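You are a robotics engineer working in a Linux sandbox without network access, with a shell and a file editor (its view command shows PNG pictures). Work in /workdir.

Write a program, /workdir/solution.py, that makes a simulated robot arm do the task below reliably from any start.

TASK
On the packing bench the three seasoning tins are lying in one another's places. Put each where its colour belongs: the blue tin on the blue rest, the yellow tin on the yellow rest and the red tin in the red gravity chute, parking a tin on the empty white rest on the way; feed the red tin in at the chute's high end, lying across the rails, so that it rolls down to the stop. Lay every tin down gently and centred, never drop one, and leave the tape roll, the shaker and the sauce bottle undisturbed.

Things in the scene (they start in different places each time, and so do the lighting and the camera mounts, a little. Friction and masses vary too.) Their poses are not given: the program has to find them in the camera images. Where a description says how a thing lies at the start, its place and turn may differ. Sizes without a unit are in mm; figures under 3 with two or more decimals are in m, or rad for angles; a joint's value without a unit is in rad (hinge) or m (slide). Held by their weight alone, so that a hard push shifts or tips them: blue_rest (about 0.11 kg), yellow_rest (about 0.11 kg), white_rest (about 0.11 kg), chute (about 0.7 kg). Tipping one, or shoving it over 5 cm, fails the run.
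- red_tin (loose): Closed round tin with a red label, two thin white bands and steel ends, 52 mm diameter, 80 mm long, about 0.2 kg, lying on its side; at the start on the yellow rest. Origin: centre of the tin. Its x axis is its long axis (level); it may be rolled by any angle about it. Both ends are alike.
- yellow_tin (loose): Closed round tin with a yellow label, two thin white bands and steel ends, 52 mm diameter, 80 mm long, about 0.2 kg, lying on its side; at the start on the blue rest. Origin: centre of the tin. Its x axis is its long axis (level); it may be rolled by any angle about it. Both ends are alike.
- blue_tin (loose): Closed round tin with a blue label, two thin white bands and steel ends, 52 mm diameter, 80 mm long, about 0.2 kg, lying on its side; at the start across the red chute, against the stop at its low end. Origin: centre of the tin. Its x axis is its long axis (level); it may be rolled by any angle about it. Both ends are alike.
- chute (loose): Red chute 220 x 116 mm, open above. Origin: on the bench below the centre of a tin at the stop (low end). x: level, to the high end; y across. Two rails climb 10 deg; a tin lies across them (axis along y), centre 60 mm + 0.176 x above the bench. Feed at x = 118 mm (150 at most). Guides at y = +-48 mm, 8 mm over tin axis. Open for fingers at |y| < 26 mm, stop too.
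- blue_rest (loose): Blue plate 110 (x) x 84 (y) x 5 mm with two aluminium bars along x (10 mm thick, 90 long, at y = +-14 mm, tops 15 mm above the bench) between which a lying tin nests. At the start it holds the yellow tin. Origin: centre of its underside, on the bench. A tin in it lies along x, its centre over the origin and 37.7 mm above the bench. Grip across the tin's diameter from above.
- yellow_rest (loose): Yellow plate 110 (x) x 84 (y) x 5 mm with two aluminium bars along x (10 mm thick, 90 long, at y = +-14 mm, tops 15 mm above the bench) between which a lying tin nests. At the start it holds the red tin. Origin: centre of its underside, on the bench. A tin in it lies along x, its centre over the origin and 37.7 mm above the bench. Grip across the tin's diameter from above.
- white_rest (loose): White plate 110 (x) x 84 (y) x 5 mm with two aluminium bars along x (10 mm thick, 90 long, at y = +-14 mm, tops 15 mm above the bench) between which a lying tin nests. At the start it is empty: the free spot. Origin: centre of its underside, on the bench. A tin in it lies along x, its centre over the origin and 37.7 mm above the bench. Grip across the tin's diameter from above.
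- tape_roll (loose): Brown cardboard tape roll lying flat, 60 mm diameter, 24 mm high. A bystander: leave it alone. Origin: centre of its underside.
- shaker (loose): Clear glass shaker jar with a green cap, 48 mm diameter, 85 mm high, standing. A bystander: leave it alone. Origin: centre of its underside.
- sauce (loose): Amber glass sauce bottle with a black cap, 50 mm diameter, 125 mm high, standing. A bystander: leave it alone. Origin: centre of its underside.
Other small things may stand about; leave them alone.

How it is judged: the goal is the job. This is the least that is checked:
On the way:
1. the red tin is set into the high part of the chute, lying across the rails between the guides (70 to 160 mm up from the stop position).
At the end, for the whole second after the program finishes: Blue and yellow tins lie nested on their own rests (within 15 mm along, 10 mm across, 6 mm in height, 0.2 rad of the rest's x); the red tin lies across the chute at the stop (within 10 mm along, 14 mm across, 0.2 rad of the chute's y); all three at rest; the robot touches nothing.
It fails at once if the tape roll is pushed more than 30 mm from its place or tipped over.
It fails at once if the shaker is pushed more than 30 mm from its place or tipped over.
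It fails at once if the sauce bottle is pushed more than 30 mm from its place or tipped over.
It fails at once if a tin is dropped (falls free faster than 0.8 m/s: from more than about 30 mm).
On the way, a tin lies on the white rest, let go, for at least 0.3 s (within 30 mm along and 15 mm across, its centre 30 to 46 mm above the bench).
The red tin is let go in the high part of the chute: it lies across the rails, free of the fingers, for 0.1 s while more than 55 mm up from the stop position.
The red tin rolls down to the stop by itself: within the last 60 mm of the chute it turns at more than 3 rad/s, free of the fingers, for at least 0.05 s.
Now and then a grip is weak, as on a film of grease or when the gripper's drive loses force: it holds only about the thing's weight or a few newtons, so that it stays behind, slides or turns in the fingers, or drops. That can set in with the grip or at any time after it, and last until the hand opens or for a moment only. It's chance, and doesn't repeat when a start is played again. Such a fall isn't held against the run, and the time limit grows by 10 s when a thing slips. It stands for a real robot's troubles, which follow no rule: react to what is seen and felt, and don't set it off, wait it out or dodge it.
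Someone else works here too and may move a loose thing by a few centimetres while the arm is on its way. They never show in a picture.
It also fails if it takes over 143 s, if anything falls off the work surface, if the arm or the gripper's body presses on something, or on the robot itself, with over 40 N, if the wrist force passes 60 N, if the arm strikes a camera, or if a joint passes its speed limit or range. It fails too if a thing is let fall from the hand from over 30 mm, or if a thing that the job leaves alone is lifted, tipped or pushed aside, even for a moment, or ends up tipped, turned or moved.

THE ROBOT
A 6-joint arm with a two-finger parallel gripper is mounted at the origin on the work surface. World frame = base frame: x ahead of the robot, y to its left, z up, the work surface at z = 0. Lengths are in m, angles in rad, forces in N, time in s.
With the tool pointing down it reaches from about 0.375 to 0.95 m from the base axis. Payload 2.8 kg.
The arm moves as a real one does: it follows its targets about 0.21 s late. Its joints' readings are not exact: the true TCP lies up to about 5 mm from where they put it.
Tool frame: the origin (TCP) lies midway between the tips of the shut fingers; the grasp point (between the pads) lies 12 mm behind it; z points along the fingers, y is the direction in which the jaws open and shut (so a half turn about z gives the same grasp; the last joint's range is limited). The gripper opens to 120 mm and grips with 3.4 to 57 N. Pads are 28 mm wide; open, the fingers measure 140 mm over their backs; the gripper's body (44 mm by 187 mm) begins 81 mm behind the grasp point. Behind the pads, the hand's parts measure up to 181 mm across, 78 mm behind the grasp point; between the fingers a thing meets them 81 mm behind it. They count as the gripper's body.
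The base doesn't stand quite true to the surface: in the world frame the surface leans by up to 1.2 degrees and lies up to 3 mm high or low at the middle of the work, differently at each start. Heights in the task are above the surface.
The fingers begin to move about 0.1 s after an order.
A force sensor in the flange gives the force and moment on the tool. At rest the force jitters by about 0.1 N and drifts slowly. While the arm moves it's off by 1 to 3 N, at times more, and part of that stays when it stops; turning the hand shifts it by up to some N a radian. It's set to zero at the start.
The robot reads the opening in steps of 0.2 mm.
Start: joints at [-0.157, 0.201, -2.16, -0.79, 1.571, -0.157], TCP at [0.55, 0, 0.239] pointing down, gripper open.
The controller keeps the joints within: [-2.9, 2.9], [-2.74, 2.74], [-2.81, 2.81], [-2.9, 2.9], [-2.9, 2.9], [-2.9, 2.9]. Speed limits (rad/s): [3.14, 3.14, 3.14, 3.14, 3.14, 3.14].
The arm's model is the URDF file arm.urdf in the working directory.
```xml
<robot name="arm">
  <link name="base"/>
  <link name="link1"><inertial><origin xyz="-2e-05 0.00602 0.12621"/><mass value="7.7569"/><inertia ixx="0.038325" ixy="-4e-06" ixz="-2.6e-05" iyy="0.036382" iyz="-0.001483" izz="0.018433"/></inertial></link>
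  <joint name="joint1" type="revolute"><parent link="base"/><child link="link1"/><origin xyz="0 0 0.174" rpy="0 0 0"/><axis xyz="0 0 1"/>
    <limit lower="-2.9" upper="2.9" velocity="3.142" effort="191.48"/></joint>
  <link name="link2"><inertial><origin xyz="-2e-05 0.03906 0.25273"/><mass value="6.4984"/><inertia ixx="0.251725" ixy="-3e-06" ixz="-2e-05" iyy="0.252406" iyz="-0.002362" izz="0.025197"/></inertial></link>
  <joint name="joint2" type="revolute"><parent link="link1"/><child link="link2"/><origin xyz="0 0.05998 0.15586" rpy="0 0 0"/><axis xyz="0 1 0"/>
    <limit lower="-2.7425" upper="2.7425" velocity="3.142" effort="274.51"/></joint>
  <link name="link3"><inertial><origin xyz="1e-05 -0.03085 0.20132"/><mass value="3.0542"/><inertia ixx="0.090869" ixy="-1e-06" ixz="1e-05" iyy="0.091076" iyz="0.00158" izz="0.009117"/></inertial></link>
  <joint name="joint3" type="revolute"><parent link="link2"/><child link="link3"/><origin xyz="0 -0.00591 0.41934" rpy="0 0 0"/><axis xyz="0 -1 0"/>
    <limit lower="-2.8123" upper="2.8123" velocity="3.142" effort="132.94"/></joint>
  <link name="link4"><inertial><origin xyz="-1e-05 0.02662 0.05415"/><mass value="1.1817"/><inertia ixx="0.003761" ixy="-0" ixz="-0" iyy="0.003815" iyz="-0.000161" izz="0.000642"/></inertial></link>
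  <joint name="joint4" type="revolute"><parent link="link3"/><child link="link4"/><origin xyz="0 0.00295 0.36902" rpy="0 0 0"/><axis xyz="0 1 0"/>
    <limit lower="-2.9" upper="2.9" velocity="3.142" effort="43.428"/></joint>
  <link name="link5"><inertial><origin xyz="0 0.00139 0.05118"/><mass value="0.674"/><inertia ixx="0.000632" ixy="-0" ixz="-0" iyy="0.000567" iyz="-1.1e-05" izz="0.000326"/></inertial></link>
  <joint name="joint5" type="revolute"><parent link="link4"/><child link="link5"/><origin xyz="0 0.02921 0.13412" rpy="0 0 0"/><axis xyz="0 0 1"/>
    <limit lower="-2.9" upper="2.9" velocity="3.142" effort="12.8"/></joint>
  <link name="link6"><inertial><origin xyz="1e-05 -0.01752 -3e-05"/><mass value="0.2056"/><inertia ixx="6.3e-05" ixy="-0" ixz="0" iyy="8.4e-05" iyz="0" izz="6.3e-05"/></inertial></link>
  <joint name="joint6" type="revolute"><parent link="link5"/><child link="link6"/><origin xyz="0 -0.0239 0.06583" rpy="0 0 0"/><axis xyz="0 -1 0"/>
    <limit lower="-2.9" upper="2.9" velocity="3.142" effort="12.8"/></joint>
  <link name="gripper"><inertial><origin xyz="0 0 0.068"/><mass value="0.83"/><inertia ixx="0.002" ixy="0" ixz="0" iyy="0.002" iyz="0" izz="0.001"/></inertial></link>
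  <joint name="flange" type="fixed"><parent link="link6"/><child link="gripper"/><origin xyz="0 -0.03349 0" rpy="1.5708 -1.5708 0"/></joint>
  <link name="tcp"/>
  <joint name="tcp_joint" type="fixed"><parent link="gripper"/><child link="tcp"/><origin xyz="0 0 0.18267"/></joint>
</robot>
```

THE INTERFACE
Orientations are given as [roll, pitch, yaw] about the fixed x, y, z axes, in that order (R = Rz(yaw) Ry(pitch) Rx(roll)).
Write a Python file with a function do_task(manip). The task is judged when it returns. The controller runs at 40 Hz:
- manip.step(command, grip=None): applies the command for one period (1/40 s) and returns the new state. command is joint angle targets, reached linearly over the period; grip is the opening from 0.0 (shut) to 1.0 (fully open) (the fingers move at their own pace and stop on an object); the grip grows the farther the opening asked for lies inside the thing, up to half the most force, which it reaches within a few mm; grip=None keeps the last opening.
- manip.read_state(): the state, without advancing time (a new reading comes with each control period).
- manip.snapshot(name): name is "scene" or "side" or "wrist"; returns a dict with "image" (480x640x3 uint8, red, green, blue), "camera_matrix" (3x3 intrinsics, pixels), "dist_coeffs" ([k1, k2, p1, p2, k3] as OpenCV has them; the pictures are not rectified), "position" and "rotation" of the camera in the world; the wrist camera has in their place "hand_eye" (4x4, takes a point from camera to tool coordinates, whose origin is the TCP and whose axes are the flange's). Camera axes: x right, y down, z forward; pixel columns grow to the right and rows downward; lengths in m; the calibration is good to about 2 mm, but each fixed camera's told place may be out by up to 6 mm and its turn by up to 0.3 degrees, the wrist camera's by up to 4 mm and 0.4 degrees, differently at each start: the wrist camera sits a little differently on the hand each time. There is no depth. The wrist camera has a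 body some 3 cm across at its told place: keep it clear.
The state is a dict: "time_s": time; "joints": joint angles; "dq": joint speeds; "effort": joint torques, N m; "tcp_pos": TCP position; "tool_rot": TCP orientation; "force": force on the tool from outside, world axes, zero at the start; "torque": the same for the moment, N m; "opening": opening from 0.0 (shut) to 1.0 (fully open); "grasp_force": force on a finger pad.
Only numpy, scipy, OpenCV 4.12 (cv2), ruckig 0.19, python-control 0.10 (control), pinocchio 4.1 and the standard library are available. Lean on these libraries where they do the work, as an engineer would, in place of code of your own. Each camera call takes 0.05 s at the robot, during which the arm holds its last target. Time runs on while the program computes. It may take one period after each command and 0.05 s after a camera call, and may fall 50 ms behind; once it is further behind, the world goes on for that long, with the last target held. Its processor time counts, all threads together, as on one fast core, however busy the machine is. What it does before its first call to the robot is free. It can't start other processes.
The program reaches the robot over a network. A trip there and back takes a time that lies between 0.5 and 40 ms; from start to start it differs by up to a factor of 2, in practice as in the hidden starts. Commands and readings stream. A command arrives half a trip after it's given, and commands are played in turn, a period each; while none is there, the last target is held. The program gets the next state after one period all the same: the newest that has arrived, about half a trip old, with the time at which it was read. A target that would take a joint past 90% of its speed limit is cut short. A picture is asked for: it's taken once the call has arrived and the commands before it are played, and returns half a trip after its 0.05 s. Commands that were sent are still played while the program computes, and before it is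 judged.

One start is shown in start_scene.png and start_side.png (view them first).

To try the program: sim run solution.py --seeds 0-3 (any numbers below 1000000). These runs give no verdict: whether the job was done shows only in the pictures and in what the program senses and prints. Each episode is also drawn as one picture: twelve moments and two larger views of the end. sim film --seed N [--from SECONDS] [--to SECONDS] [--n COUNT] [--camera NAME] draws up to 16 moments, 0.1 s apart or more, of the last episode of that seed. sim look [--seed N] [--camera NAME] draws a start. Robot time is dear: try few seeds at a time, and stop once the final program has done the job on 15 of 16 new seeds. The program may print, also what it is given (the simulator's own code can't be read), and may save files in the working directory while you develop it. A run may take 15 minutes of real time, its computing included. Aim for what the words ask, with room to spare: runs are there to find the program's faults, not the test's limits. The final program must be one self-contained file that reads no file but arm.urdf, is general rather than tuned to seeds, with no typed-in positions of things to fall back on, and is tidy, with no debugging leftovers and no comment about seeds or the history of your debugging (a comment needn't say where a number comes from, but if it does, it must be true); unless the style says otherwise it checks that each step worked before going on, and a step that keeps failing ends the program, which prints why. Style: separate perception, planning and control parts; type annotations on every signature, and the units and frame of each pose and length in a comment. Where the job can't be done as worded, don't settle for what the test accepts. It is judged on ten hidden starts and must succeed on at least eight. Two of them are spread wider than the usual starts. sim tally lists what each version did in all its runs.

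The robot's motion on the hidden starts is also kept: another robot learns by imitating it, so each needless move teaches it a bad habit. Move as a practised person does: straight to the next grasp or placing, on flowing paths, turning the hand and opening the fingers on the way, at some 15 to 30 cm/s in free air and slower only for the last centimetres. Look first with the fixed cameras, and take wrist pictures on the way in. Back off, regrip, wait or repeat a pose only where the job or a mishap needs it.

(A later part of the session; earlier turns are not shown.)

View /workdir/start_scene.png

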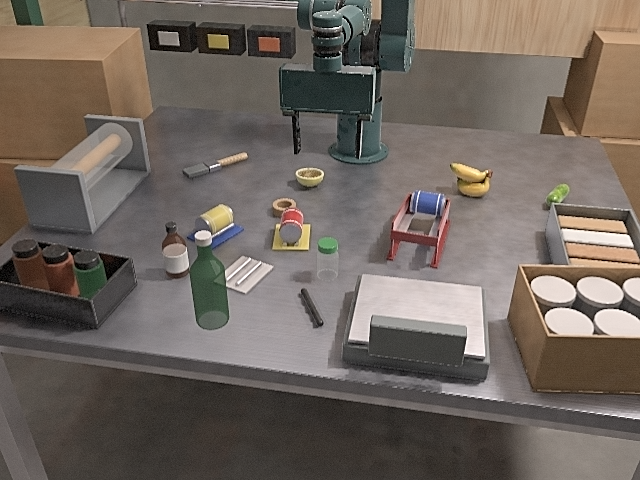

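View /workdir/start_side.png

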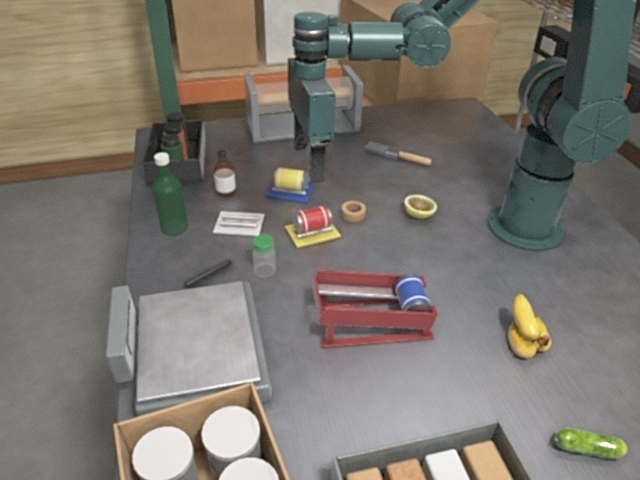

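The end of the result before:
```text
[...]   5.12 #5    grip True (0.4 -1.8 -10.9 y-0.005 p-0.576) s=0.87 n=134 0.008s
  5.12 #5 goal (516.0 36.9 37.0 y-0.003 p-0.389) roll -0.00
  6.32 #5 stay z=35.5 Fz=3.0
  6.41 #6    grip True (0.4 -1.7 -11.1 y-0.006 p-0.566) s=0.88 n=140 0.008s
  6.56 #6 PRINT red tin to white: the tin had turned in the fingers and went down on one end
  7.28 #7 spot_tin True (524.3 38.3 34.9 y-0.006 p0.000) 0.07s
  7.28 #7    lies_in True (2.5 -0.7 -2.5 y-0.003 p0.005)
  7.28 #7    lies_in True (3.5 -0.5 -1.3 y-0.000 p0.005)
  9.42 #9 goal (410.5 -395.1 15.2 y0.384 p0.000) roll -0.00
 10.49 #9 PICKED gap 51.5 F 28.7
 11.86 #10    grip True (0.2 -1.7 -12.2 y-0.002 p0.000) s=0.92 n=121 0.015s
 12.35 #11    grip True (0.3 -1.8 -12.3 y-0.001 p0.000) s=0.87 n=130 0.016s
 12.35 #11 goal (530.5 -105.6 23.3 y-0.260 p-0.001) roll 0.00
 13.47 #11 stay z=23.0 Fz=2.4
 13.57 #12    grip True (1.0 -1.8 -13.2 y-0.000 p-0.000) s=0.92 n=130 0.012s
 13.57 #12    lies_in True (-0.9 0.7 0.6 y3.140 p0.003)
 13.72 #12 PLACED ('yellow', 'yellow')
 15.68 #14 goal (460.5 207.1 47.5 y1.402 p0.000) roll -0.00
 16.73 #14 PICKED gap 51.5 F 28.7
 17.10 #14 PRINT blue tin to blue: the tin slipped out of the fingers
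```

View /workdir/pics/part_0_10.png

```bash
cd /workdir; python3 -c "import dev"; wc -l solution.py; awk 'length>100{print FILENAME": "FNR": "length}' solution.py; sed -n 1,520p solution.py
```

```bash
cd /workdir; cat src/3_world.py src/4_plan.py src/6_job.py
```

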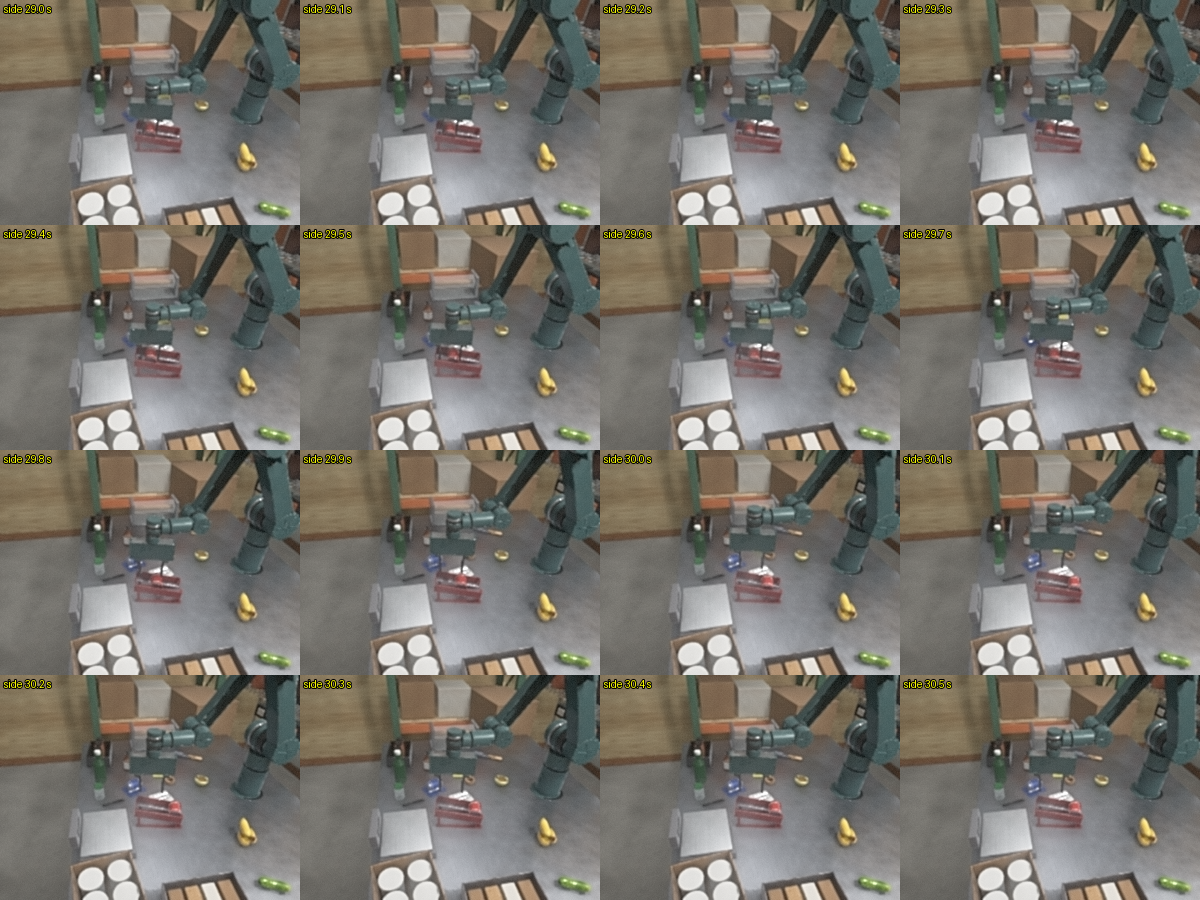

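```text
1366 solution.py
solution.py: 376: 102
solution.py: 446: 104
solution.py: 447: 101
solution.py: 448: 106
solution.py: 473: 101
solution.py: 501: 102
solution.py: 512: 102
solution.py: 738: 101
solution.py: 752: 110
solution.py: 802: 101
solution.py: 812: 102
solution.py: 841: 102
solution.py: 843: 104
solution.py: 977: 104
solution.py: 1078: 103
solution.py: 1079: 101
solution.py: 1259: 102
"""Puts three seasoning tins back in their places, parking one on the white rest.

Units are m, rad, s and N, and px in pictures.  A pose is a 4x4 matrix that takes
points from a thing's own frame to the world frame, unless its comment names another.
"""
from __future__ import annotations

import itertools
from collections import deque
from dataclasses import dataclass
from functools import lru_cache
from typing import Any, Callable, Iterable, Sequence

import cv2
import numpy as np
import pinocchio as pin
import ruckig
from scipy.interpolate import CubicHermiteSpline
from scipy.ndimage import maximum_filter

cv2.setNumThreads(1)
Array = np.ndarray


class Failure(Exception):
    """The job cannot go on; the message says why."""


class Mishap(Exception):
    """A step went wrong and may be tried again."""


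class Slip(Mishap):
    """The carried tin has left the fingers."""


# ======================================================================================
# Geometry and models of the things
# ======================================================================================

def make_pose(xyz: Sequence[float] = (0, 0, 0), yaw: float = 0.0, pitch: float = 0.0,
              roll: float = 0.0) -> Array:
    """Pose from a position (m) and angles (rad) about the parent's fixed axes."""
    pose = np.eye(4)
    pose[:3, :3] = pin.rpy.rpyToMatrix(float(roll), float(pitch), float(yaw))
    pose[:3, 3] = xyz
    return pose


def apply(pose: Array, points: Array) -> Array:
    """Points (m) taken from a pose's own frame to its parent's."""
    return points @ pose[:3, :3].T + pose[:3, 3]


def relative(frame: Array, pose: Array) -> Array:
    """A world pose expressed in the given frame."""
    return np.linalg.inv(frame) @ pose


def heading(pose: Array) -> float:
    """Direction of the pose's x axis about the parent's z (rad)."""
    return float(np.arctan2(pose[1, 0], pose[0, 0]))


def slope(pose: Array) -> float:
    """Angle (rad) by which the pose's x axis dips towards the parent's -z."""
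    return float(-np.arcsin(np.clip(pose[2, 0], -1, 1)))


def wrap(angle: float, period: float = np.pi) -> float:
    """The angle (rad) nearest to zero that differs from this one by whole periods."""
    return (angle + period / 2) % period - period / 2


def span(reach: float, step: float) -> Array:
    """Evenly spaced values from -reach to reach, zero among them."""
    count = round(reach / step)
    return np.arange(-count, count + 1) * step


BENCH, RED, YELLOW, BLUE, AMBER, WHITE, STEEL, BAND, HAND = range(9)    # materials
COLOURS = {"red": RED, "yellow": YELLOW, "blue": BLUE, "white": WHITE}
HUES = np.zeros((9, 2))    # R - G and G - B over brightness, by material
HUES[[RED, YELLOW, BLUE, AMBER]] = (0.9, 0.0), (0.1, 0.6), (-0.3, -0.55), (0.3, 0.14)

TIN_RADIUS, TIN_HALF_LENGTH = 0.026, 0.040    # m
CHUTE_SLOPE = np.radians(10.0)                # rad
FEED_X = 0.118                                # m, chute frame
MAX_GAP = 0.120                               # m between the open pads

# Poses of a tin that lies in a holder, in the holder's frame.
REST_SEAT = make_pose((0, 0, 0.0377))
STOP_SEAT = make_pose((0, 0, 0.060), np.pi / 2)
FEED_SEAT = make_pose((FEED_X, 0, 0.060 + FEED_X * np.tan(CHUTE_SLOPE)), np.pi / 2)


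@dataclass(frozen=True, eq=False)
class Hold:
    """A way of gripping a tin."""
    width: float         # m between the pads
    open_gap: float      # m between the pads on the way in and out
    depth: float         # m from the TCP back to the tin's centre
    turn: float          # rad about z from the tool's x axis to the tin's

    def grip(self, centre: float) -> Array:
        """Pose of the tin in the tool frame, lying at `centre` (m) along the tool's y."""
        return make_pose((0, centre, -self.depth), self.turn)


BY_SIDES = Hold(2 * TIN_RADIUS, 0.078, 0.012, 0.0)
BY_ENDS = Hold(2 * TIN_HALF_LENGTH, 0.098, 0.006, np.pi / 2)    # for a tin that has rolled away


@dataclass
class Solid:
    """A box, or a cylinder along its own x axis."""
    pose: Array          # of its centre, body frame
    half: Array          # half sizes, m
    material: int
    is_round: bool = False


def box(x: Sequence[float], y: Sequence[float], z: Sequence[float], material: int,
        frame: Array = np.eye(4)) -> Solid:
    """Box between the given bounds (mm, in `frame`, itself a pose in the body frame)."""
    bounds = np.array([x, y, z]) / 1000
    return Solid(frame @ make_pose(bounds.mean(1)), np.ptp(bounds, axis=1) / 2, material)


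def cylinder(x: Sequence[float], y: float, z: float, radius: float, material: int) -> Solid:
    """Cylinder along x (all in mm, body frame)."""
    solid = box(x, (y - radius, y + radius), (z - radius, z + radius), material)
    solid.is_round = True
    return solid


class Body:
    """A rigid set of solids that can be ray-cast and outlined."""

    def __init__(self, solids: Sequence[Solid], spacing: float = 0.006) -> None:
        self.solids = list(solids)
        self.spacing = spacing                                   # m between edge points
        self._poses = np.array([s.pose for s in solids])         # body frame
        self._halves = np.array([s.half for s in solids])        # m
        self._materials = np.array([s.material for s in solids])
        self._round = np.array([s.is_round for s in solids])
        self._fixed_edges = [edge for s in solids for edge in self._edges_of(s)]

    def _along(self, half: float) -> Array:
        """Places (m) of the points on a straight edge of this half length."""
        count = max(1, round(2 * half / self.spacing))
        return (2 * (np.arange(count) + 0.5) / count - 1) * half

    def _edges_of(self, solid: Solid) -> Iterable[tuple[Array, Array]]:
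        """Points (m) and tangents of a box's edges or a cylinder's rims, body frame."""
        rotation = solid.pose[:3, :3]
        if solid.is_round:
            angle = self._along(np.pi * solid.half[1]) / solid.half[1]
            cos, sin, zero = np.cos(angle), np.sin(angle), 0 * angle
            for end in (-1, 1):
                yield (apply(solid.pose, np.c_[zero + end, cos, sin] * solid.half),
                       np.c_[zero, -sin, cos] @ rotation.T)
            return
        for axis, a, b in itertools.product(range(3), (-1, 1), (-1, 1)):
            if solid.half[axis] > 0.0025:
                along = self._along(solid.half[axis])
                points = np.tile(np.roll([0, a, b], axis) * solid.half, (len(along), 1))
                points[:, axis] = along
                yield apply(solid.pose, points), np.tile(rotation[:, axis], (len(along), 1))

    def outline(self, eye: Array) -> tuple[Array, Array]:
        """Edge points (m) and tangents for a camera at `eye` (m), all in the body frame."""
        edges = list(self._fixed_edges)
        for solid in itertools.compress(self.solids, self._round):
            _, y, z = (eye - solid.pose[:3, 3]) @ solid.pose[:3, :3]
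            spread = np.arccos(min(1.0, solid.half[1] / np.hypot(y, z)))
            along = self._along(solid.half[0])
            for angle in np.arctan2(z, y) + np.array([-spread, spread]):
                points = np.tile([0, np.cos(angle), np.sin(angle)] * solid.half, (len(along), 1))
                points[:, 0] = along
                edges.append((apply(solid.pose, points),
                              np.tile(solid.pose[:3, 0], (len(along), 1))))
        return np.vstack([e[0] for e in edges]), np.vstack([e[1] for e in edges])

    def cast(self, eye: Array, rays: Array) -> tuple[Array, Array]:
        """Distance (m) to the first hit of unit rays from `eye` (body frame), and its material."""
        axes = self._poses[:, :3, :3].transpose(0, 2, 1)
        start = axes @ (eye - self._poses[:, :3, 3])[:, :, None]     # solid, axis, 1
        way = axes @ rays.T + 1e-12                                  # solid, axis, ray
        middle, width = -start / way, np.abs(self._halves[:, :, None] / way)
        near, far = middle - width, middle + width
        if self._round.any():
            s, w = start[self._round, 1:], way[self._round, 1:]
            a, b = (w * w).sum(1), (s * w).sum(1)
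            square = b * b - a * ((s * s).sum(1) - self._halves[self._round, 1:2] ** 2)
            root = np.where(square > 0, np.sqrt(np.abs(square)), -1.0)
            near[self._round, 1], far[self._round, 1] = (-b - root) / a, (root - b) / a
        near, far = near.max(1), far.min(1)
        distance = np.where((near < far) & (near > 0), near, np.inf)
        return distance.min(0), self._materials[distance.argmin(0)]

    def carrying(self, other: Body, seat: Array) -> Body:
        """This body together with another, whose pose in this one's frame is `seat`."""
        moved = [Solid(seat @ s.pose, s.half, s.material, s.is_round) for s in other.solids]
        return Body(self.solids + moved, 1.3 * self.spacing)


def tin_body(colour: int) -> Body:
    solids = [cylinder((-23.4, 23.4), 0, 0, 26, colour)]
    for side in (-1, 1):
        for low, high, material in ((23.4, 26.5, BAND), (26.5, 34.5, colour), (34.5, 40, STEEL)):
            solids.append(cylinder((side * low, side * high), 0, 0, 26, material))
    return Body(solids, 0.005)


def rest_body(colour: int) -> Body:
    underside = 4.8 if colour == WHITE else 0.0    # only a white plate's top face stands out
    return Body([box((-55, 55), (-42, 42), (underside, 5), colour)]
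                + [cylinder((-45, 45), y, 10, 5, STEEL) for y in (-14, 14)], 0.004)


def chute_body() -> Body:
    ramp = make_pose((0, 0, 0.060), pitch=-CHUTE_SLOPE)    # x up the rails, chute frame
    solids = [box((181, 185), (-52, 52), (-32, -10), RED, ramp)]                  # end bar
    for s in (-1, 1):
        solids += [box((-34, 181), (48 * s, 52 * s), (-32, 8), RED, ramp),        # guide
                   box((-34, -26), (28 * s, 48 * s), (-32, 8), RED, ramp),        # stop
                   box((-26, 181), (26 * s, 48 * s), (-30, -26), STEEL, ramp),    # rail
                   box((-34, 181), (42 * s, 58 * s), (0, 4), RED),                # foot
                   box((159, 174), (48 * s, 52 * s), (4, 60), RED),               # legs
                   box((-28, -13), (48 * s, 52 * s), (4, 26), RED)]
    return Body(solids, 0.008)


@lru_cache(maxsize=None)
def hand_body(gap_mm: int) -> Body:
    """What the hand hides at this opening, with a margin; tool frame."""
    h = gap_mm / 2
    solids = [box((-26, 26), (-95, 95), (-175, -98), HAND)]
    for s in (-1, 1):
        solids += [box((-16, 16), (s * (h - 1), s * (h + 12)), (-80, 2), HAND),
                   box((-18, 18), (s * (h - 2), s * (h + 50)), (-100, -78), HAND)]
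    return Body(solids, 1.0)


TINS = {name: tin_body(COLOURS[name]) for name in ("red", "yellow", "blue")}
HOLDERS = {name: rest_body(COLOURS[name]) for name in ("white", "yellow", "blue")}
HOLDERS["chute"] = chute_body()
START = {"yellow": "red", "blue": "yellow", "chute": "blue"}      # holder: the tin in it
HOME = {"red": "chute", "yellow": "yellow", "blue": "blue"}       # tin: its holder
Placed = tuple[Body, Array]                                       # a body and its pose


def resting_seat(holder: str) -> Array:
    """Pose of a tin at rest in this holder, holder frame."""
    return STOP_SEAT if holder == "chute" else REST_SEAT


# ======================================================================================
# Perception: pictures and model fitting
# ======================================================================================

COLOUR_STEP, GREY_STEP = 0.22, 0.16    # change of features across a clear edge


@lru_cache(maxsize=None)
def rectifier(matrix: tuple[float, ...], distortion: tuple[float, ...],
              size: tuple[int, int]) -> tuple[Array, Array]:
    k = np.reshape(matrix, (3, 3))
    return cv2.initUndistortRectifyMap(k, np.array(distortion), None, k, size, cv2.CV_16SC2)


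class View:
    """A rectified picture, as two hue channels and log brightness, with its camera."""

    def __init__(self, shot: dict[str, Any], pose: Array, hand: Placed) -> None:
        self.pose = pose                                  # of the camera
        self.hand = hand                                  # as it stood for the picture
        self.matrix = np.asarray(shot["camera_matrix"], float)
        self.size = shot["image"].shape[1::-1]            # px
        maps = rectifier(tuple(self.matrix.ravel()), tuple(shot["dist_coeffs"]), self.size)
        image = cv2.remap(shot["image"], *maps, cv2.INTER_LINEAR, borderMode=cv2.BORDER_REPLICATE)
        red, green, blue = cv2.split(cv2.GaussianBlur(image.astype(np.float32), (3, 3), 0.6))
        light = (red + green + blue) / 3 + 30
        hues = [(red - green) / light, (green - blue) / light]
        self.features = cv2.merge([h - np.median(h[::12, ::12]) for h in hues] + [cv2.log(light)])

    @property
    def eye(self) -> Array:
        """Position of the camera (m, world)."""
        return self.pose[:3, 3]

    def project(self, points: Array) -> Array:
        """Pixels of world points (m)."""
        scaled = (points - self.eye) @ (self.matrix @ self.pose[:3, :3].T).T
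        return scaled[..., :2] / np.maximum(scaled[..., 2:], 1e-3)

    def normals(self, points: Array, tangents: Array) -> Array:
        """Unit normals, in the picture, of edges through world points (m)."""
        along = self.project(points + 1e-4 * tangents) - self.project(points)
        return along[..., ::-1] * (-1, 1) / (np.linalg.norm(along, axis=-1, keepdims=True) + 1e-12)

    def rays(self, pixels: Array) -> Array:
        """Unit rays (world) through pixels."""
        back = self.pose[:3, :3] @ np.linalg.inv(self.matrix)
        rays = np.c_[pixels, np.ones(len(pixels))] @ back.T
        return rays / np.linalg.norm(rays, axis=1, keepdims=True)

    def contains(self, pixels: Array) -> Array:
        return ((pixels > 4) & (pixels < np.subtract(self.size, 5))).all(-1)

    def sample(self, pixels: Array) -> Array:
        """Features at a 2-D array of pixels."""
        return cv2.remap(self.features, pixels.astype(np.float32, copy=False), None,
                         cv2.INTER_LINEAR, borderMode=cv2.BORDER_REPLICATE)

    def pixel_size(self, point: Array) -> float:
        """Width (m) of a pixel at a world point (m)."""
        return float(np.linalg.norm(point - self.eye) / self.matrix[0, 0])

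    def cast(self, pixels: Array, things: Sequence[Placed]) -> tuple[Array, Array]:
        """Distance (m) and material of what these things and the hand show at the pixels."""
        rays = self.rays(pixels)
        depth, material = np.full(len(rays), np.inf), np.full(len(rays), BENCH)
        for body, pose in [*things, self.hand]:
            distance, hit = body.cast((self.eye - pose[:3, 3]) @ pose[:3, :3], rays @ pose[:3, :3])
            material = np.where(distance < depth, hit, material)
            depth = np.minimum(depth, distance)
        return depth, material


@dataclass
class Edges:
    """Points of a body at which one picture should show a change of material."""
    points: Array        # m, body frame
    tangents: Array      # body frame
    changes: Array       # unit change of the features along the normal

    def thinned(self, count: int) -> Edges:
        keep = np.linspace(0, len(self.points) - 1, min(count, len(self.points))).astype(int)
        return Edges(self.points[keep], self.tangents[keep], self.changes[keep])

    def shares(self) -> Array:
        """Weights that sum to one, with the few edges that run one way given more say."""
        lengthwise = np.abs(self.tangents[:, 0]) > 0.9
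        weights = np.where(lengthwise, lengthwise.mean(), 1 - lengthwise.mean()).clip(0.2) ** -0.7
        return weights / weights.sum()

    def strength(self, change: Array) -> Array:
        """How well feature changes (any, point, channel) suit the edges; 1 is a clear edge."""
        expected = (self.changes / (COLOUR_STEP, COLOUR_STEP, GREY_STEP)).astype(np.float32)
        strength = sum(change[..., i] * expected[:, i] for i in range(3))
        grey = ~self.changes[:, :2].any(1)
        if grey.any():    # in glare the bench outshines the white plate: this counts, but less
            strength[:, grey] = np.maximum(strength[:, grey], 0.8 * np.tanh(-strength[:, grey]))
        return strength


@dataclass
class Fit:
    pose: Array
    support: float = 0.0     # share of the expected edge points that the picture shows
    count: int = 0           # expected edge points


def visible_edges(view: View, body: Body, pose: Array, others: Sequence[Placed]) -> Edges:
    """The body's unhidden edges that part two materials which can be told apart."""
    points, tangents = body.outline((view.eye - pose[:3, 3]) @ pose[:3, :3])
    world = apply(pose, points)
    pixels = view.project(world)
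    things = [(body, pose), *others]
    depth, _ = view.cast(pixels, things)
    keep = view.contains(pixels) & (depth > np.linalg.norm(world - view.eye, axis=1) - 0.002)
    points, tangents, world, pixels = points[keep], tangents[keep], world[keep], pixels[keep]
    across = 1.5 * view.normals(world, tangents @ pose[:3, :3].T)
    ahead, behind = view.cast(np.vstack([pixels + across, pixels - across]), things)[1].reshape(2, -1)
    hues = HUES[ahead] - HUES[behind]
    brighter = ((ahead == WHITE) * 1.0 - (behind == WHITE)) * ~hues.any(1)
    brighter += ((ahead == BAND) * 0.5 - (behind == BAND) * 0.5) * (hues[:, 0] ** 2 > 0.05)
    changes = np.c_[hues, brighter]    # a white band is brighter than a red or blue label
    size = np.linalg.norm(changes, axis=1, keepdims=True)
    keep = (size[:, 0] > 0) & (ahead != HAND) & (behind != HAND)
    return Edges(points[keep], tangents[keep], (changes / np.maximum(size, 1e-9))[keep])


MIN_EDGE_POINTS = 14


def search(view: View, edges: Edges, poses: Sequence[Array], shifts: Array,
           step: float) -> tuple[float, Array]:
    """Best score and pose among `poses` moved by `shifts` (m, world), `step` (m) apart."""
    if len(edges.points) < MIN_EDGE_POINTS:
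        return 0.0, poses[0]
    edges = edges.thinned(70)
    shares = edges.shares()
    reach = max(1.3, 0.6 * step / view.pixel_size(poses[0][:3, 3]))    # px
    camera = (view.matrix @ view.pose[:3, :3].T).T
    moves = (shifts @ camera).astype(np.float32)
    nearness = -0.5 * np.linalg.norm(shifts, axis=1)
    best = (-np.inf, poses[0])
    for pose in poses:
        world = apply(pose, edges.points)
        base = ((world - view.eye) @ camera).astype(np.float32)
        u, v, w = (moves[:, None, i] + base[:, i] for i in range(3))
        pixels = cv2.merge([u / w, v / w])
        across = (reach * view.normals(world, edges.tangents @ pose[:3, :3].T)).astype(np.float32)
        strength = edges.strength(view.sample(pixels + across) - view.sample(pixels - across))
        scores = np.clip(strength, -0.5, 1.0) @ shares + nearness
        index = int(scores.argmax())
        if scores[index] > best[0]:
            best = (float(scores[index]), make_pose(shifts[index]) @ pose)
    return best


def edge_offsets(view: View, edges: Edges, pixels: Array, normals: Array,
                 reach: float) -> tuple[Array, Array]:
    """Offset (px) along each normal to the edge seen within `reach` (px), and its strength."""
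    steps = span(reach + 1.5, 0.5)
    line = pixels + steps[:, None, None] * normals
    along = normals[:, ::-1] * (1.5, -1.5)
    profile = (view.sample(line - along) + view.sample(line) + view.sample(line + along)) / 3
    light = np.exp(profile[..., 2:])
    profile[..., :2] *= light / light.min(0)    # linear colour puts a blurred edge where it is
    strength, steps = edges.strength(profile[4:] - profile[:-4]), steps[2:-2]
    peaks = (strength[1:-1] >= strength[:-2]) & (strength[1:-1] > strength[2:])
    merit = peaks * np.minimum(strength[1:-1], 2.0) * np.exp(-(steps[1:-1, None] / reach) ** 2)
    top, each = merit.argmax(0) + 1, np.arange(len(pixels))
    before, peak, after = (strength[top + i, each] for i in (-1, 0, 1))
    fraction = np.clip(0.5 * (after - before) / np.maximum(2 * peak - before - after, 1e-6), -1, 1)
    return steps[top] + 0.5 * fraction, np.where(merit.max(0) > 0, peak, 0.0)


def colour_share(features: Array, colour: int) -> Array:
    """How surely each feature vector shows this colour, from 0 to 1."""
    a, b = HUES[colour] / np.linalg.norm(HUES[colour])
    along = features[..., 0] * a + features[..., 1] * b
    aside = np.abs(features[..., 0] * b - features[..., 1] * a)
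    return np.clip((along - 1.3 * aside - 0.04) / 0.10, 0, 1)


def colour_match(view: View, body: Body, pose: Array, others: Sequence[Placed]) -> float:
    """Share of a tin's unhidden label that shows its colour; 1 for any other body."""
    label = body.solids[0]
    if not label.is_round:
        return 1.0
    pixels = view.project(apply(pose, grid(span(0.016, 0.008), span(0.012, 0.012), span(0.012, 0.012))))
    shown = view.contains(pixels) & (view.cast(pixels, [(body, pose), *others])[1] == label.material)
    return float(colour_share(view.sample(pixels[None])[0], label.material) @ shown / max(1, shown.sum()))


def refine(view: View, body: Body, pose: Array, others: Sequence[Placed],
           freedom: Sequence[float], slack: float = 0.004) -> Fit:
    """Robust Gauss-Newton fit of the body's edges, which lie within `slack` (m) already.

    `freedom` is how far the pose may be out: x, y, z (m) and turns about them (rad), body frame.
    """
    scale, moved = np.asarray(freedom, float), np.zeros(6)
    wide = max(3.0, slack / view.pixel_size(pose[:3, 3]))    # px
    for index, reach in enumerate((wide, (wide + 2.5) / 2, 2.5, 2.5)):
        if index % 2 == 0:
            edges = visible_edges(view, body, pose, others)
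            if len(edges.points) < MIN_EDGE_POINTS:
                return Fit(pose)
        world, rotation = apply(pose, edges.points), pose[:3, :3]
        pixels = view.project(world)
        normals = view.normals(world, edges.tangents @ rotation.T)
        offsets, strength = edge_offsets(view, edges, pixels, normals, reach)
        slope = np.stack([((view.project(world + 1e-5 * axis) - pixels) * normals).sum(1) / 1e-5
                          for axis in rotation.T], 1)
        jacobian = np.c_[slope, np.cross(edges.points, slope)] * scale
        step, trust = np.zeros(6), np.clip(2 * strength - 0.3, 0, 1)
        for width in (reach, reach / 2, max(reach / 4, 0.7)):
            weighted = jacobian.T * trust / (1 + ((offsets - jacobian @ step) / width) ** 2) ** 2 / 4
            step = np.linalg.solve(weighted @ jacobian + np.eye(6), weighted @ offsets - moved)
        moved += step
        pose = pose @ pin.exp6(step * scale).homogeneous
    tolerance = max(1.5, 0.0007 / view.pixel_size(pose[:3, 3]))    # px
    agrees = (np.abs(offsets - jacobian @ step) < tolerance) & (strength > 0.25)
    support = float(agrees @ edges.shares()) * min(1.0, 2 * colour_match(view, body, pose, others))
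    return Fit(pose, support, len(agrees))


def grid(xs: Array, ys: Array, zs: Array = np.zeros(1)) -> Array:
    return np.stack(np.meshgrid(xs, ys, zs, indexing="ij"), -1).reshape(-1, 3)


# Freedoms for refine(): x, y, z (m), then turns about x, y, z (rad), body frame.
ON_PLANE = (0.02, 0.02, 0.0, 0.0, 0.0, 0.3)
HOLDER_FREEDOM = (0.02, 0.02, 0.006, 0.006, 0.006, 0.3)
TIN_FREEDOM = (0.02, 0.02, 0.02, 0.0, 0.2, 0.3)
HELD_FREEDOM = {BY_SIDES: (0.02, 0.001, 0.01, 0.0, 0.3, 0.01),
                BY_ENDS: (0.001, 0.02, 0.01, 0.0, 0.01, 0.01)}


def track(view: View, body: Body, pose: Array, others: Sequence[Placed],
          freedom: Sequence[float], reach: float = 0.065, turn: float = 0.4) -> Fit:
    """Finds a body again that may have slid by `reach` (m) and turned by `turn` (rad)."""
    step = 0.005    # m
    shifts = grid(span(reach, step), span(reach, step))
    shifts = shifts[np.linalg.norm(shifts, axis=1) <= reach + 1e-6]
    turned = [make_pose(pose[:3, 3], yaw) @ make_pose(-pose[:3, 3]) @ pose for yaw in span(turn, 0.1)]
    _, found = search(view, visible_edges(view, body, pose, others), turned, shifts, step)
    return refine(view, body, found, others, freedom)


def sweep(view: View, body: Body, centre: Array, yaws: Array, others: Sequence[Placed],
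          pitch: float = 0.0) -> Fit:
    """Finds a body at this pitch (rad) near `centre` (m, world) and one of `yaws` (rad)."""
    reach, step = 0.03, 0.005    # m
    shifts = grid(span(reach, step), span(reach, step))
    found = [search(view, visible_edges(view, body, make_pose(centre, yaw, pitch), others),
                    [make_pose(centre, yaw + turn, pitch) for turn in span(0.13, 0.13)], shifts, step)
             for yaw in yaws]
    return refine(view, body, max(found, key=lambda f: f[0])[1], others, ON_PLANE)


# ======================================================================================
# Perception: finding things anywhere on the bench with the fixed cameras
# ======================================================================================
```

```text
# ======================================================================================
# Perception: what is where
# ======================================================================================

FAIR_SUPPORT = 0.35
TRUSTED_POINTS = 30


def trusted(fit: Fit) -> bool:
    return fit.support > GOOD_SUPPORT and fit.count >= TRUSTED_POINTS


def lies_in(tin: Array, seat: Array, margin: float = 1.0) -> bool:
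    """Whether a tin's pose matches a seat's, within `margin` times a snug fit."""
    offset = relative(seat, tin)
    return bool((np.abs(offset[:3, 3]) < margin * np.array([0.008, 0.006, 0.006])).all()
                and np.hypot(offset[1, 0], offset[2, 0]) < margin * 0.12)


def levelled(view: View, body: Body, fit: Fit, frame: Array, others: Sequence[Placed],
             freedom: Sequence[float]) -> Fit:
    """Refits a tin as level in `frame` if its slope is too slight to tell from noise."""
    pose = relative(frame, fit.pose)
    if abs(slope(pose)) > 0.08:
        return fit
    level = refine(view, body, frame @ make_pose(pose[:3, 3], heading(pose)), others,
                   np.multiply(freedom, (1, 1, 1, 0, 0, 1)), 0.002)
    return level if trusted(level) else fit


class World:
    """Latest poses of the holders and tins, kept up to date from pictures."""

    def __init__(self, views: Sequence[View]) -> None:
        self.first_views = views
        fits = survey(views)
        for name, fit in fits.items():
            if fit.support < FAIR_SUPPORT:
                raise Failure(f"the {name} holder is not to be seen")
        self.holders = {name: fit.pose for name, fit in fits.items()}
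        self.tins = {tin: self.seat(holder) for holder, tin in START.items()}
        self.bottle = find_bottle(views, self.holders)    # m, world
        self.jaw_centre = 0.0    # m, tool y at which the wrist camera sees a gripped tin
        self.hold = BY_SIDES
        self.grip = self.hold.grip(self.jaw_centre)    # pose of the held tin, tool frame

    def seat(self, holder: str) -> Array:
        """Pose of a tin at rest in this holder."""
        return self.holders[holder] @ resting_seat(holder)

    def holder_of(self, tin: str, margin: float) -> str | None:
        return next((h for h in self.holders if lies_in(self.tins[tin], self.seat(h), margin)), None)

    def around(self, body: Body) -> list[Placed]:
        """Everything known, but for this body."""
        things = [(HOLDERS[name], pose) for name, pose in self.holders.items()]
        things += [(TINS[name], pose) for name, pose in self.tins.items()]
        return [thing for thing in things if thing[0] is not body]

    def obstacles(self, tin: str) -> Array:
        """Points (m, world) on everything known but this tin."""
        points = [apply(pose, body.outline(np.array([0.0, 0.0, 1.0]))[0])
                  for body, pose in self.around(TINS[tin])]
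        if self.bottle is not None:
            angle = span(np.pi, 0.3)
            points.append(self.bottle + np.c_[0.025 * np.cos(angle), 0.025 * np.sin(angle), 0 * angle + 0.08])
        return np.vstack(points)

    def see_tin(self, view: View, tin: str) -> bool:
        """Updates a lying tin, and the holder under it, from a wrist picture."""
        body, holder = TINS[tin], self.holder_of(tin, 2.0)
        fit = track(view, body, self.tins[tin], self.around(body), TIN_FREEDOM)
        if not trusted(fit):
            return False
        fit = levelled(view, body, fit, np.eye(4), self.around(body), TIN_FREEDOM)
        self.tins[tin] = fit.pose
        if holder is not None:
            before = self.holders[holder]
            level = make_pose(fit.pose[:3, 3], heading(self.seat(holder))
                              + wrap(heading(fit.pose) - heading(self.seat(holder))))
            self.holders[holder] = level @ np.linalg.inv(resting_seat(holder))
            if not self.see_holder(view, holder):
                moved = np.linalg.norm(self.holders[holder][:3, 3] - before[:3, 3])
                if moved > 0.025:
                    self.holders[holder] = before
        return True

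    def see_holder(self, view: View, holder: str) -> bool:
        """Updates a holder from a wrist picture."""
        body = HOLDERS[holder]
        fit = track(view, body, self.holders[holder], self.around(body), HOLDER_FREEDOM)
        if trusted(fit):
            self.holders[holder] = fit.pose
        return trusted(fit)

    def see_neighbours(self, view: View, tin: str) -> None:
        """Updates the holders near a fallen tin, and their tins, as it may have struck them."""
        contents = {self.holder_of(other, 2.0): other for other in self.tins}
        for holder, pose in list(self.holders.items()):
            if np.linalg.norm((pose - self.tins[tin])[:3, 3]) < 0.25:
                if contents.get(holder, tin) == tin:
                    self.see_holder(view, holder)
                else:
                    self.see_tin(view, contents[holder])

    def see_grip(self, view: View, tin: str) -> bool:
        """Updates how the tin sits in the fingers from a wrist picture."""
        body, tool, freedom = TINS[tin], view.hand[1], HELD_FREEDOM[self.hold]
        pose, others = tool @ self.grip, self.around(body)
        fit = refine(view, body, pose, others, freedom, 0.003)
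        if fit.support < 0.68:
            shifts = grid(span(0.03, 0.003), np.zeros(1), span(0.021, 0.003)) @ tool[:3, :3].T
            for pitch in span(0.9 if self.hold is BY_SIDES else 0.0, 0.3):
                guess = tool @ self.hold.grip(self.jaw_centre) @ make_pose(pitch=pitch)
                turned = [guess @ make_pose(pitch=turn) for turn in span(0.1, 0.1)]
                found = search(view, visible_edges(view, body, guess, others), turned, shifts, 0.003)
                fit = max(fit, refine(view, body, found[1], others, freedom, 0.003),
                          key=lambda f: f.support * (f.count >= TRUSTED_POINTS))
        if trusted(fit):
            self.grip = relative(tool, levelled(view, body, fit, tool, others, freedom).pose)
            self.jaw_centre = float(np.clip(self.grip[1, 3], -0.006, 0.006))
        self.tins[tin] = tool @ self.grip
        return trusted(fit)

    def find_holders(self, views: Sequence[View]) -> None:
        """Looks with the fixed cameras for holders that have moved by more than those cameras err."""
        for name, body in HOLDERS.items():
            pose = self.holders[name]
            fit = fuse(views, [track(view, body, pose, self.around(body), ON_PLANE, 0.09, 0.6)
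                               for view in views])
            if fit.support > GOOD_SUPPORT and np.linalg.norm((fit.pose - pose)[:3, 3]) > 0.02:
                self.holders[name] = fit.pose

    def seat_leads(self) -> list[Lead]:
        return [(seat[:3, 3], np.array([heading(seat)])) for seat in map(self.seat, self.holders)]

    def spot_tin(self, view: View, tin: str) -> bool:
        """Finds a lost tin anywhere in a wrist picture."""
        body = TINS[tin]
        others, best = self.around(body), Fit(np.eye(4))
        strays = stray_leads([view], (), COLOURS[tin])
        leads = [(*lead, 0.0) for lead in self.seat_leads() + strays]
        leads += [(*lead, pitch) for pitch in (0.35, -0.35, 0.7, -0.7) for lead in strays[:4]]
        for centre, yaws, pitch in leads:
            if best.support < 0.78 and view.contains(view.project(centre)):
                rough = sweep(view, body, centre, yaws, others, pitch)
                fit = refine(view, body, rough.pose, others, TIN_FREEDOM, 0.005)
                if trusted(fit) and fit.count > 2 * TRUSTED_POINTS and fit.support > best.support:
                    best = fit
        if trusted(best):
            self.tins[tin] = levelled(view, body, best, np.eye(4), others, TIN_FREEDOM).pose
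        return trusted(best)

    def guess_tin(self, views: Sequence[View], tin: str, searched: Sequence[Array]) -> Array | None:
        """Likeliest place (m, world) of a lost tin by the fixed cameras, but for those `searched`."""
        body = TINS[tin]
        leads = [lead for lead in stray_leads(views, self.first_views, COLOURS[tin]) + self.seat_leads()
                 if all(np.linalg.norm(lead[0][:2] - place[:2]) > 0.05 for place in searched)]
        fit = best_of(views, body, leads, self.around(body))
        return fit.pose[:3, 3] if fit.support > 0.2 else None

    def is_home(self, wrist: View, fixed: Sequence[View], tin: str) -> bool:
        """Whether any of these pictures shows the tin seated in its own holder."""
        if self.see_tin(wrist, tin) and self.holder_of(tin, 1.2) == HOME[tin]:
            return True
        return any(self.is_in(view, tin, HOME[tin]) for view in fixed)

    def is_in(self, view: View, tin: str, holder: str) -> bool:
        """Whether a fixed camera shows the tin seated in the holder."""
        top, under, seat = TINS[tin], HOLDERS[holder], resting_seat(holder)
        others = [thing for thing in self.around(top) if thing[0] is not under]
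        both = track(view, under.carrying(top, seat), self.holders[holder], others, ON_PLANE)
        base = refine(view, under, both.pose, [*others, (top, both.pose @ seat)], ON_PLANE)
        anchor = base.pose if base.support > GOOD_SUPPORT else both.pose
        fit = refine(view, top, anchor @ seat, [*others, (under, anchor)], ON_PLANE)
        return min(both.support, fit.support) > 0.28 and lies_in(fit.pose, anchor @ seat, 1.5)


# ======================================================================================
# Planning: the order of the moves and the hand's poses
# ======================================================================================

# Parking the red tin needs the fewest trips to the chute.
MOVES = (("red", "white"), ("yellow", "yellow"), ("blue", "blue"), ("red", "chute"))
FLIP = make_pose(roll=np.pi)    # from a z-up frame to the tool's, which points down
BOTTLE_CLEARANCE = 0.045        # m, level, from the hand's body to the bottle's axis
MAX_LEAN = 0.22                 # rad about a tin's axis
MAX_TILT = 0.4                  # rad along a tin; more would bring the arm's wrist too low


def choose_yaw(target: Array, current: float) -> float:
    """Of the hand's two yaws (rad) along this tin's axis, the one with less turning."""
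    bearing = np.arctan2(target[1, 3], target[0, 3])
    options = [wrap(heading(target)) + turn for turn in (-np.pi, 0.0, np.pi)]
    return min((yaw for yaw in options if abs(yaw - bearing) < 2.2),
               key=lambda yaw: abs(yaw - current) + 0.4 * abs(yaw - bearing))


def finger_room(tin: Array, hold: Hold, obstacles: Array) -> float:
    """Least level distance (m) from the open fingers to obstacle points (m, world)."""
    points = apply(np.linalg.inv(make_pose(tin[:3, 3], heading(tin) + hold.turn)), obstacles)
    x, y, _ = np.abs(points[points[:, 2] > -hold.depth - 0.003]).T
    beside = np.maximum(y - hold.open_gap / 2 - 0.010, hold.width / 2 - y)
    return float(np.hypot((x - 0.014).clip(0), beside.clip(0)).min(initial=1.0))


def choose_hold(tin: Array, obstacles: Array, failed: Hold | None) -> Hold:
    """How to take a tin that lies in no holder.

    It has rolled sideways until something stopped it, seen or not, so its ends come first.
    """
    def merit(hold: Hold) -> float:
        room = min(finger_room(tin, hold, obstacles), 0.008)
        return room + 0.001 * (hold is BY_ENDS) - 0.004 * (hold is failed)

    return BY_SIDES if abs(slope(tin)) > 0.25 else max((BY_ENDS, BY_SIDES), key=merit)


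def lean_from(bottle: Array | None, frame: Array) -> float:
    """Roll (rad) about a tin's axis, `frame`'s x, that lifts the hand's body over the bottle."""
    if bottle is None:
        return 0.0
    along, across, _ = apply(np.linalg.inv(frame), bottle)
    gap = np.hypot(max(abs(along) - 0.022, 0), max(abs(across) - 0.094, 0))
    return float(np.sign(across) * MAX_LEAN * np.clip((BOTTLE_CLEARANCE - gap) / 0.02, 0, 1))


def leftover_slope(grip: Array) -> float:
    """Slope (rad) of a tin with pose `grip` (tool frame) that tilting the hand cannot take out."""
    return max(0.0, abs(slope(grip)) - MAX_TILT)


def tool_pose(target: Array, grip: Array, yaw: float, bottle: Array | None) -> Array:
    """TCP pose, near `yaw` (rad), that brings the pose `grip` (tool frame) to `target`.

    The x axes of both lie square to the way the jaws move; either sense of them will do.
    """
    yaw += wrap(heading(target) - yaw)
    tilt = slope(target) * np.sign(np.cos(heading(target) - yaw)) + slope(grip)
    roll = lean_from(bottle, make_pose(target[:3, 3], yaw))
    hand = make_pose(target[:3, 3], yaw, np.clip(tilt, -MAX_TILT, MAX_TILT), roll) @ FLIP
    return hand @ make_pose(-grip[:3, 3])


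# ======================================================================================
# The job: perception, planning and control put together
# ======================================================================================

CRUISE = 0.160           # m, TCP above the bench: a carried tin clears the sauce bottle
CLEAR = 0.046            # m above a grasp or a seat from which the hand may move sideways
LAST_LOOK = 0.092        # m above a grasp or a seat at which the last picture is taken
FEEL_FROM, FEEL_TO = 0.006, -0.014    # m above a seat between which it is felt for
ENTRY_SPEED, WARY_SPEED = 0.14, 0.05  # m/s down to a holder, and down to a stray tin
TOUCH_FORCE, BUMP_FORCE = 3.0, 9.0    # N
FIRM_GRIP = 8.0          # N on a pad
FEED_GAP = 0.086         # m, leaves the tin room to start rolling in the chute
SETTLE_TIME = 0.5        # s for a tin to stop moving
TIME_LIMIT = 135.0       # s
ATTEMPTS = 5


class Job:
    """Moves the tins one by one, checking each step and mending what goes wrong."""

    def __init__(self, arm: Arm) -> None:
        self.arm = arm
        self.world = World(arm.fixed_views())
        self.clear_z = -np.inf    # m, world: TCP height at which the hand is free of its last place

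    def run(self) -> None:
        for tin, holder in MOVES:
            self.transfer(tin, holder)
        for tin in self.astray(list(HOME)):
            print(f"the {tin} tin is not seen in its place")
            self.relocate(tin)
            if self.world.holder_of(tin, 1.2) != HOME[tin]:
                self.transfer(tin, HOME[tin])
                if self.astray([tin]):
                    raise Failure(f"the {tin} tin does not stay in its place")

    def transfer(self, tin: str, holder: str) -> None:
        """Brings a tin to a holder, from wherever it is."""
        arm, world = self.arm, self.world
        failed = None
        for _ in range(ATTEMPTS):
            try:
                if not arm.held_width:
                    self.pick(tin, failed)
                if holder == "chute" and world.hold is BY_ENDS:    # no room between the guides
                    self.place(tin, "white")
                    continue
                self.place(tin, holder)
                return
            except Mishap as mishap:
                print(f"{tin} tin to {holder}: {mishap}")
                failed = None if isinstance(mishap, Slip) else world.hold
                self.recover(tin)
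                if holder != "chute" and not arm.held_width and world.holder_of(tin, 1.0) == holder:
                    return
        raise Failure(f"the {tin} tin could not be put on the {holder} holder")

    def astray(self, tins: list[str]) -> list[str]:
        """Lifts the hand clear and returns those of the tins that no camera shows at home."""
        arm = self.arm
        self.rise(self.clear_z + 0.06)
        for _ in range(2):
            arm.wait(SETTLE_TIME)
            wrist, fixed = arm.look("wrist"), arm.fixed_views()
            tins = [tin for tin in tins if not self.world.is_home(wrist, fixed, tin)]
            if not tins:
                break
        return tins

    def cruise_z(self) -> float:
        """TCP height for level moves (m, world)."""
        return CRUISE + float(np.mean([pose[2, 3] for pose in self.world.holders.values()]))

    def take_off(self) -> None:
        """Starts up to the cruising height and returns once the hand may move sideways."""
        arm, cruise = self.arm, self.cruise_z()
        arm.go_to_height(cruise, SPEED if arm.z < cruise else SINK_SPEED / 2)
        arm.run_until(lambda: arm.z > min(self.clear_z, cruise - 0.01))

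    def approach(self, target: Callable[[], Array], see: Callable[[View], bool],
                 crowded: bool = False) -> Array:
        """Arcs over to just above a tin or a seat, correcting from wrist pictures on the way.

        `target` gives the pose of the tin or seat, which `see` updates.  In a `crowded` place
        the hand comes and goes straight down and up.  Returns the TCP pose to end at; the hand
        is still on its way down.
        """
        arm, world = self.arm, self.world
        if arm.state["time_s"] > TIME_LIMIT:
            raise Failure("time has run out")
        square = make_pose(yaw=-world.hold.turn)
        yaw = choose_yaw(target() @ square, arm.yaw)

        def aim() -> Array:
            bottle = world.bottle if world.hold is BY_SIDES else None
            goal = tool_pose(target() @ square, world.grip @ square, yaw, bottle)
            if not MIN_RADIUS < np.hypot(*goal[:2, 3]) < MAX_RADIUS:
                raise Failure("the next place is out of the arm's reach")
            arm.steer(goal, yaw)
            if not arm.held_width:    # by now the fingers are clear of the last tin
                arm.set_gap(world.hold.open_gap)
            return goal

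        far = np.linalg.norm(target()[:2, 3] - arm.level.position[:2]) > 0.04
        if far or abs(yaw - arm.yaw) > 0.4:
            self.take_off()
            aim()
            arm.run_until(lambda: arm.level.time_left < 0.55)
            see(arm.look("wrist"))
        goal = aim()
        overlap = 0.2 + max(0.0, arm.z - goal[2, 3] - LAST_LOOK) / SINK_SPEED    # s
        arm.run_until(lambda: arm.level.time_left < (0.05 if crowded else overlap))
        arm.go_to_height(goal[2, 3] + CLEAR, SINK_SPEED)
        for _ in range(3):
            arm.run_until(lambda: arm.z < goal[2, 3] + LAST_LOOK and arm.level.time_left < 0.12)
            self.clear_z = self.cruise_z() if crowded else goal[2, 3] + CLEAR
            if not see(arm.look("wrist")):
                raise Mishap("the wrist camera does not find it where it was")
            before, goal = goal, aim()
            shift = np.linalg.norm(goal[:2, 3] - before[:2, 3])
            if shift > 0.006 or arm.level.time_left > 0.35:
                arm.go_to_height(goal[2, 3] + CLEAR, SINK_SPEED)
                arm.run_until(lambda: arm.level.time_left < 0.2)
            if shift < 0.015:
                return goal
        raise Mishap("it keeps moving")

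    def descend(self, z: float, speed: float, end_velocity: float = 0.0) -> None:
        """Goes down to a TCP height (m, world), giving way if the hand meets something."""
        arm = self.arm
        free = arm.lift_force(10)
        arm.go_to_height(z, speed, end_velocity)
        arm.run_until(lambda: arm.height.time_left <= 0 or arm.lift_force(1) > free + BUMP_FORCE)
        if arm.height.time_left > 0:
            arm.stay_at_height(arm.state["tcp_pos"][2] + 0.008)
            raise Mishap("the hand met something on the way down")

    def pick(self, tin: str, failed: Hold | None) -> None:
        """Goes to a tin and grips it; `failed` is a hold that has just not worked."""
        arm, world = self.arm, self.world
        stray = world.holder_of(tin, 2.0) is None
        world.hold = choose_hold(world.tins[tin], world.obstacles(tin), failed) if stray else BY_SIDES
        world.grip, width = world.hold.grip(world.jaw_centre), world.hold.width
        grasp = self.approach(lambda: world.tins[tin], lambda view: world.see_tin(view, tin), stray)
        self.descend(grasp[2, 3], WARY_SPEED if stray else ENTRY_SPEED)
        arm.set_gap(width - SQUEEZE, 0.14)
        arm.run_until(lambda: arm.state["grasp_force"] > 2 * FIRM_GRIP, 0.8)
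        arm.run_until(lambda: abs(arm.gap - width) < 0.002, 0.3)
        if arm.state["grasp_force"] < FIRM_GRIP or abs(arm.gap - width) > SQUEEZE / 2:
            raise Mishap("the fingers got no firm hold")
        arm.held_width = width

    def place(self, tin: str, holder: str) -> None:
        """Carries the held tin to a holder, feels for the seat, checks it and lets go."""
        arm, world = self.arm, self.world

        def seat() -> Array:
            low_end = make_pose((0, 0, TIN_HALF_LENGTH * np.sin(leftover_slope(world.grip))))
            return world.holders[holder] @ (FEED_SEAT if holder == "chute" else REST_SEAT) @ low_end

        def see(view: View) -> bool:
            held = world.see_grip(view, tin)
            return world.see_holder(view, holder) and held

        seat_z = self.approach(seat, see)[2, 3]
        self.descend(seat_z + FEEL_FROM, ENTRY_SPEED, -TOUCH_SPEED)
        free = arm.lift_force(10)
        arm.run_until(lambda: arm.lift_force(2) > free + TOUCH_FORCE or arm.z < seat_z + FEEL_TO)
        arm.stay_at_height(arm.state["tcp_pos"][2] + 0.0006)
        seen, askew = see(arm.look("wrist")), leftover_slope(world.grip) > 0.06
        if seen and not askew and not lies_in(world.tins[tin], seat()):
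            raise Mishap("the tin does not sit in its seat")
        arm.held_width = None
        arm.set_gap(FEED_GAP if holder == "chute" else world.hold.open_gap)
        if not arm.run_until(lambda: arm.gap > world.hold.width, 1.0):
            raise Failure("the fingers do not open")
        world.tins[tin] = world.seat(holder)
        if askew:
            raise Mishap("the tin had turned in the fingers and went down on one end")

    def rise(self, z: float) -> None:
        """Stops the level motion and comes up to at least this TCP height (m, world)."""
        arm = self.arm
        arm.halt()
        arm.go_to_height(max(min(z, self.cruise_z() + 0.02), arm.z + 0.15 * arm.height.velocity[0]))
        arm.run_until(lambda: max(arm.height.time_left, arm.level.time_left) <= 0)

    def recover(self, tin: str) -> None:
        """After a mishap, gets clear and finds out anew where things are."""
        arm, world = self.arm, self.world
        try:
            if arm.held_width:
                self.rise(self.clear_z + 0.07)
                world.see_grip(arm.look("wrist"), tin)
                world.find_holders(arm.fixed_views())
                return
        except Mishap as mishap:
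            print(f"{tin} tin: {mishap}")
        gripping = arm.state["grasp_force"] > 1.0
        arm.set_gap(world.hold.open_gap)
        if gripping:
            arm.halt()
            arm.run_until(lambda: arm.state["grasp_force"] < 0.5, 0.4)
        self.rise(self.clear_z + 0.04)
        self.relocate(tin)

    def relocate(self, tin: str) -> None:
        """Finds a tin that is out of the hand, once it has stopped rolling."""
        arm, world = self.arm, self.world
        searched, last = [], None    # m, world
        while len(searched) < ATTEMPTS and arm.state["time_s"] < TIME_LIMIT:
            view = arm.look("wrist")
            if world.spot_tin(view, tin):
                here = world.tins[tin][:3, 3]
                still = last is not None and np.linalg.norm(here - last) < 0.003
                if still or world.holder_of(tin, 1.0):
                    world.see_neighbours(view, tin)
                    return
                last = here
                arm.wait(0.2)
                continue
            world.tins.pop(tin, None)
            guess = world.guess_tin(arm.fixed_views(), tin, searched[:-1])
            if guess is None:
                break
            searched.append(guess)
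            self.hover_over(guess)
        raise Failure(f"the {tin} tin is not to be found lying still within reach")

    def hover_over(self, point: Array) -> None:
        """Brings the wrist camera to where it sees this point (m, world) and its surroundings."""
        arm = self.arm
        radius = np.hypot(*point[:2])
        above = make_pose(point * np.clip(radius, MIN_RADIUS, MAX_RADIUS) / radius)
        yaw = choose_yaw(above @ make_pose(yaw=arm.yaw), arm.yaw)
        self.take_off()
        arm.steer(above @ make_pose(yaw=yaw) @ FLIP, yaw)
        arm.run_until(lambda: arm.level.time_left <= 0)


def do_task(manip: Any) -> None:
    """Sorts the tins, or stops and prints why it cannot."""
    model = pin.buildModelFromUrdf("arm.urdf")
    try:
        Job(Arm(manip, model)).run()
    except Failure as failure:
        print(f"stopped: {failure}")
    else:
        print("all three tins are in their places")
```

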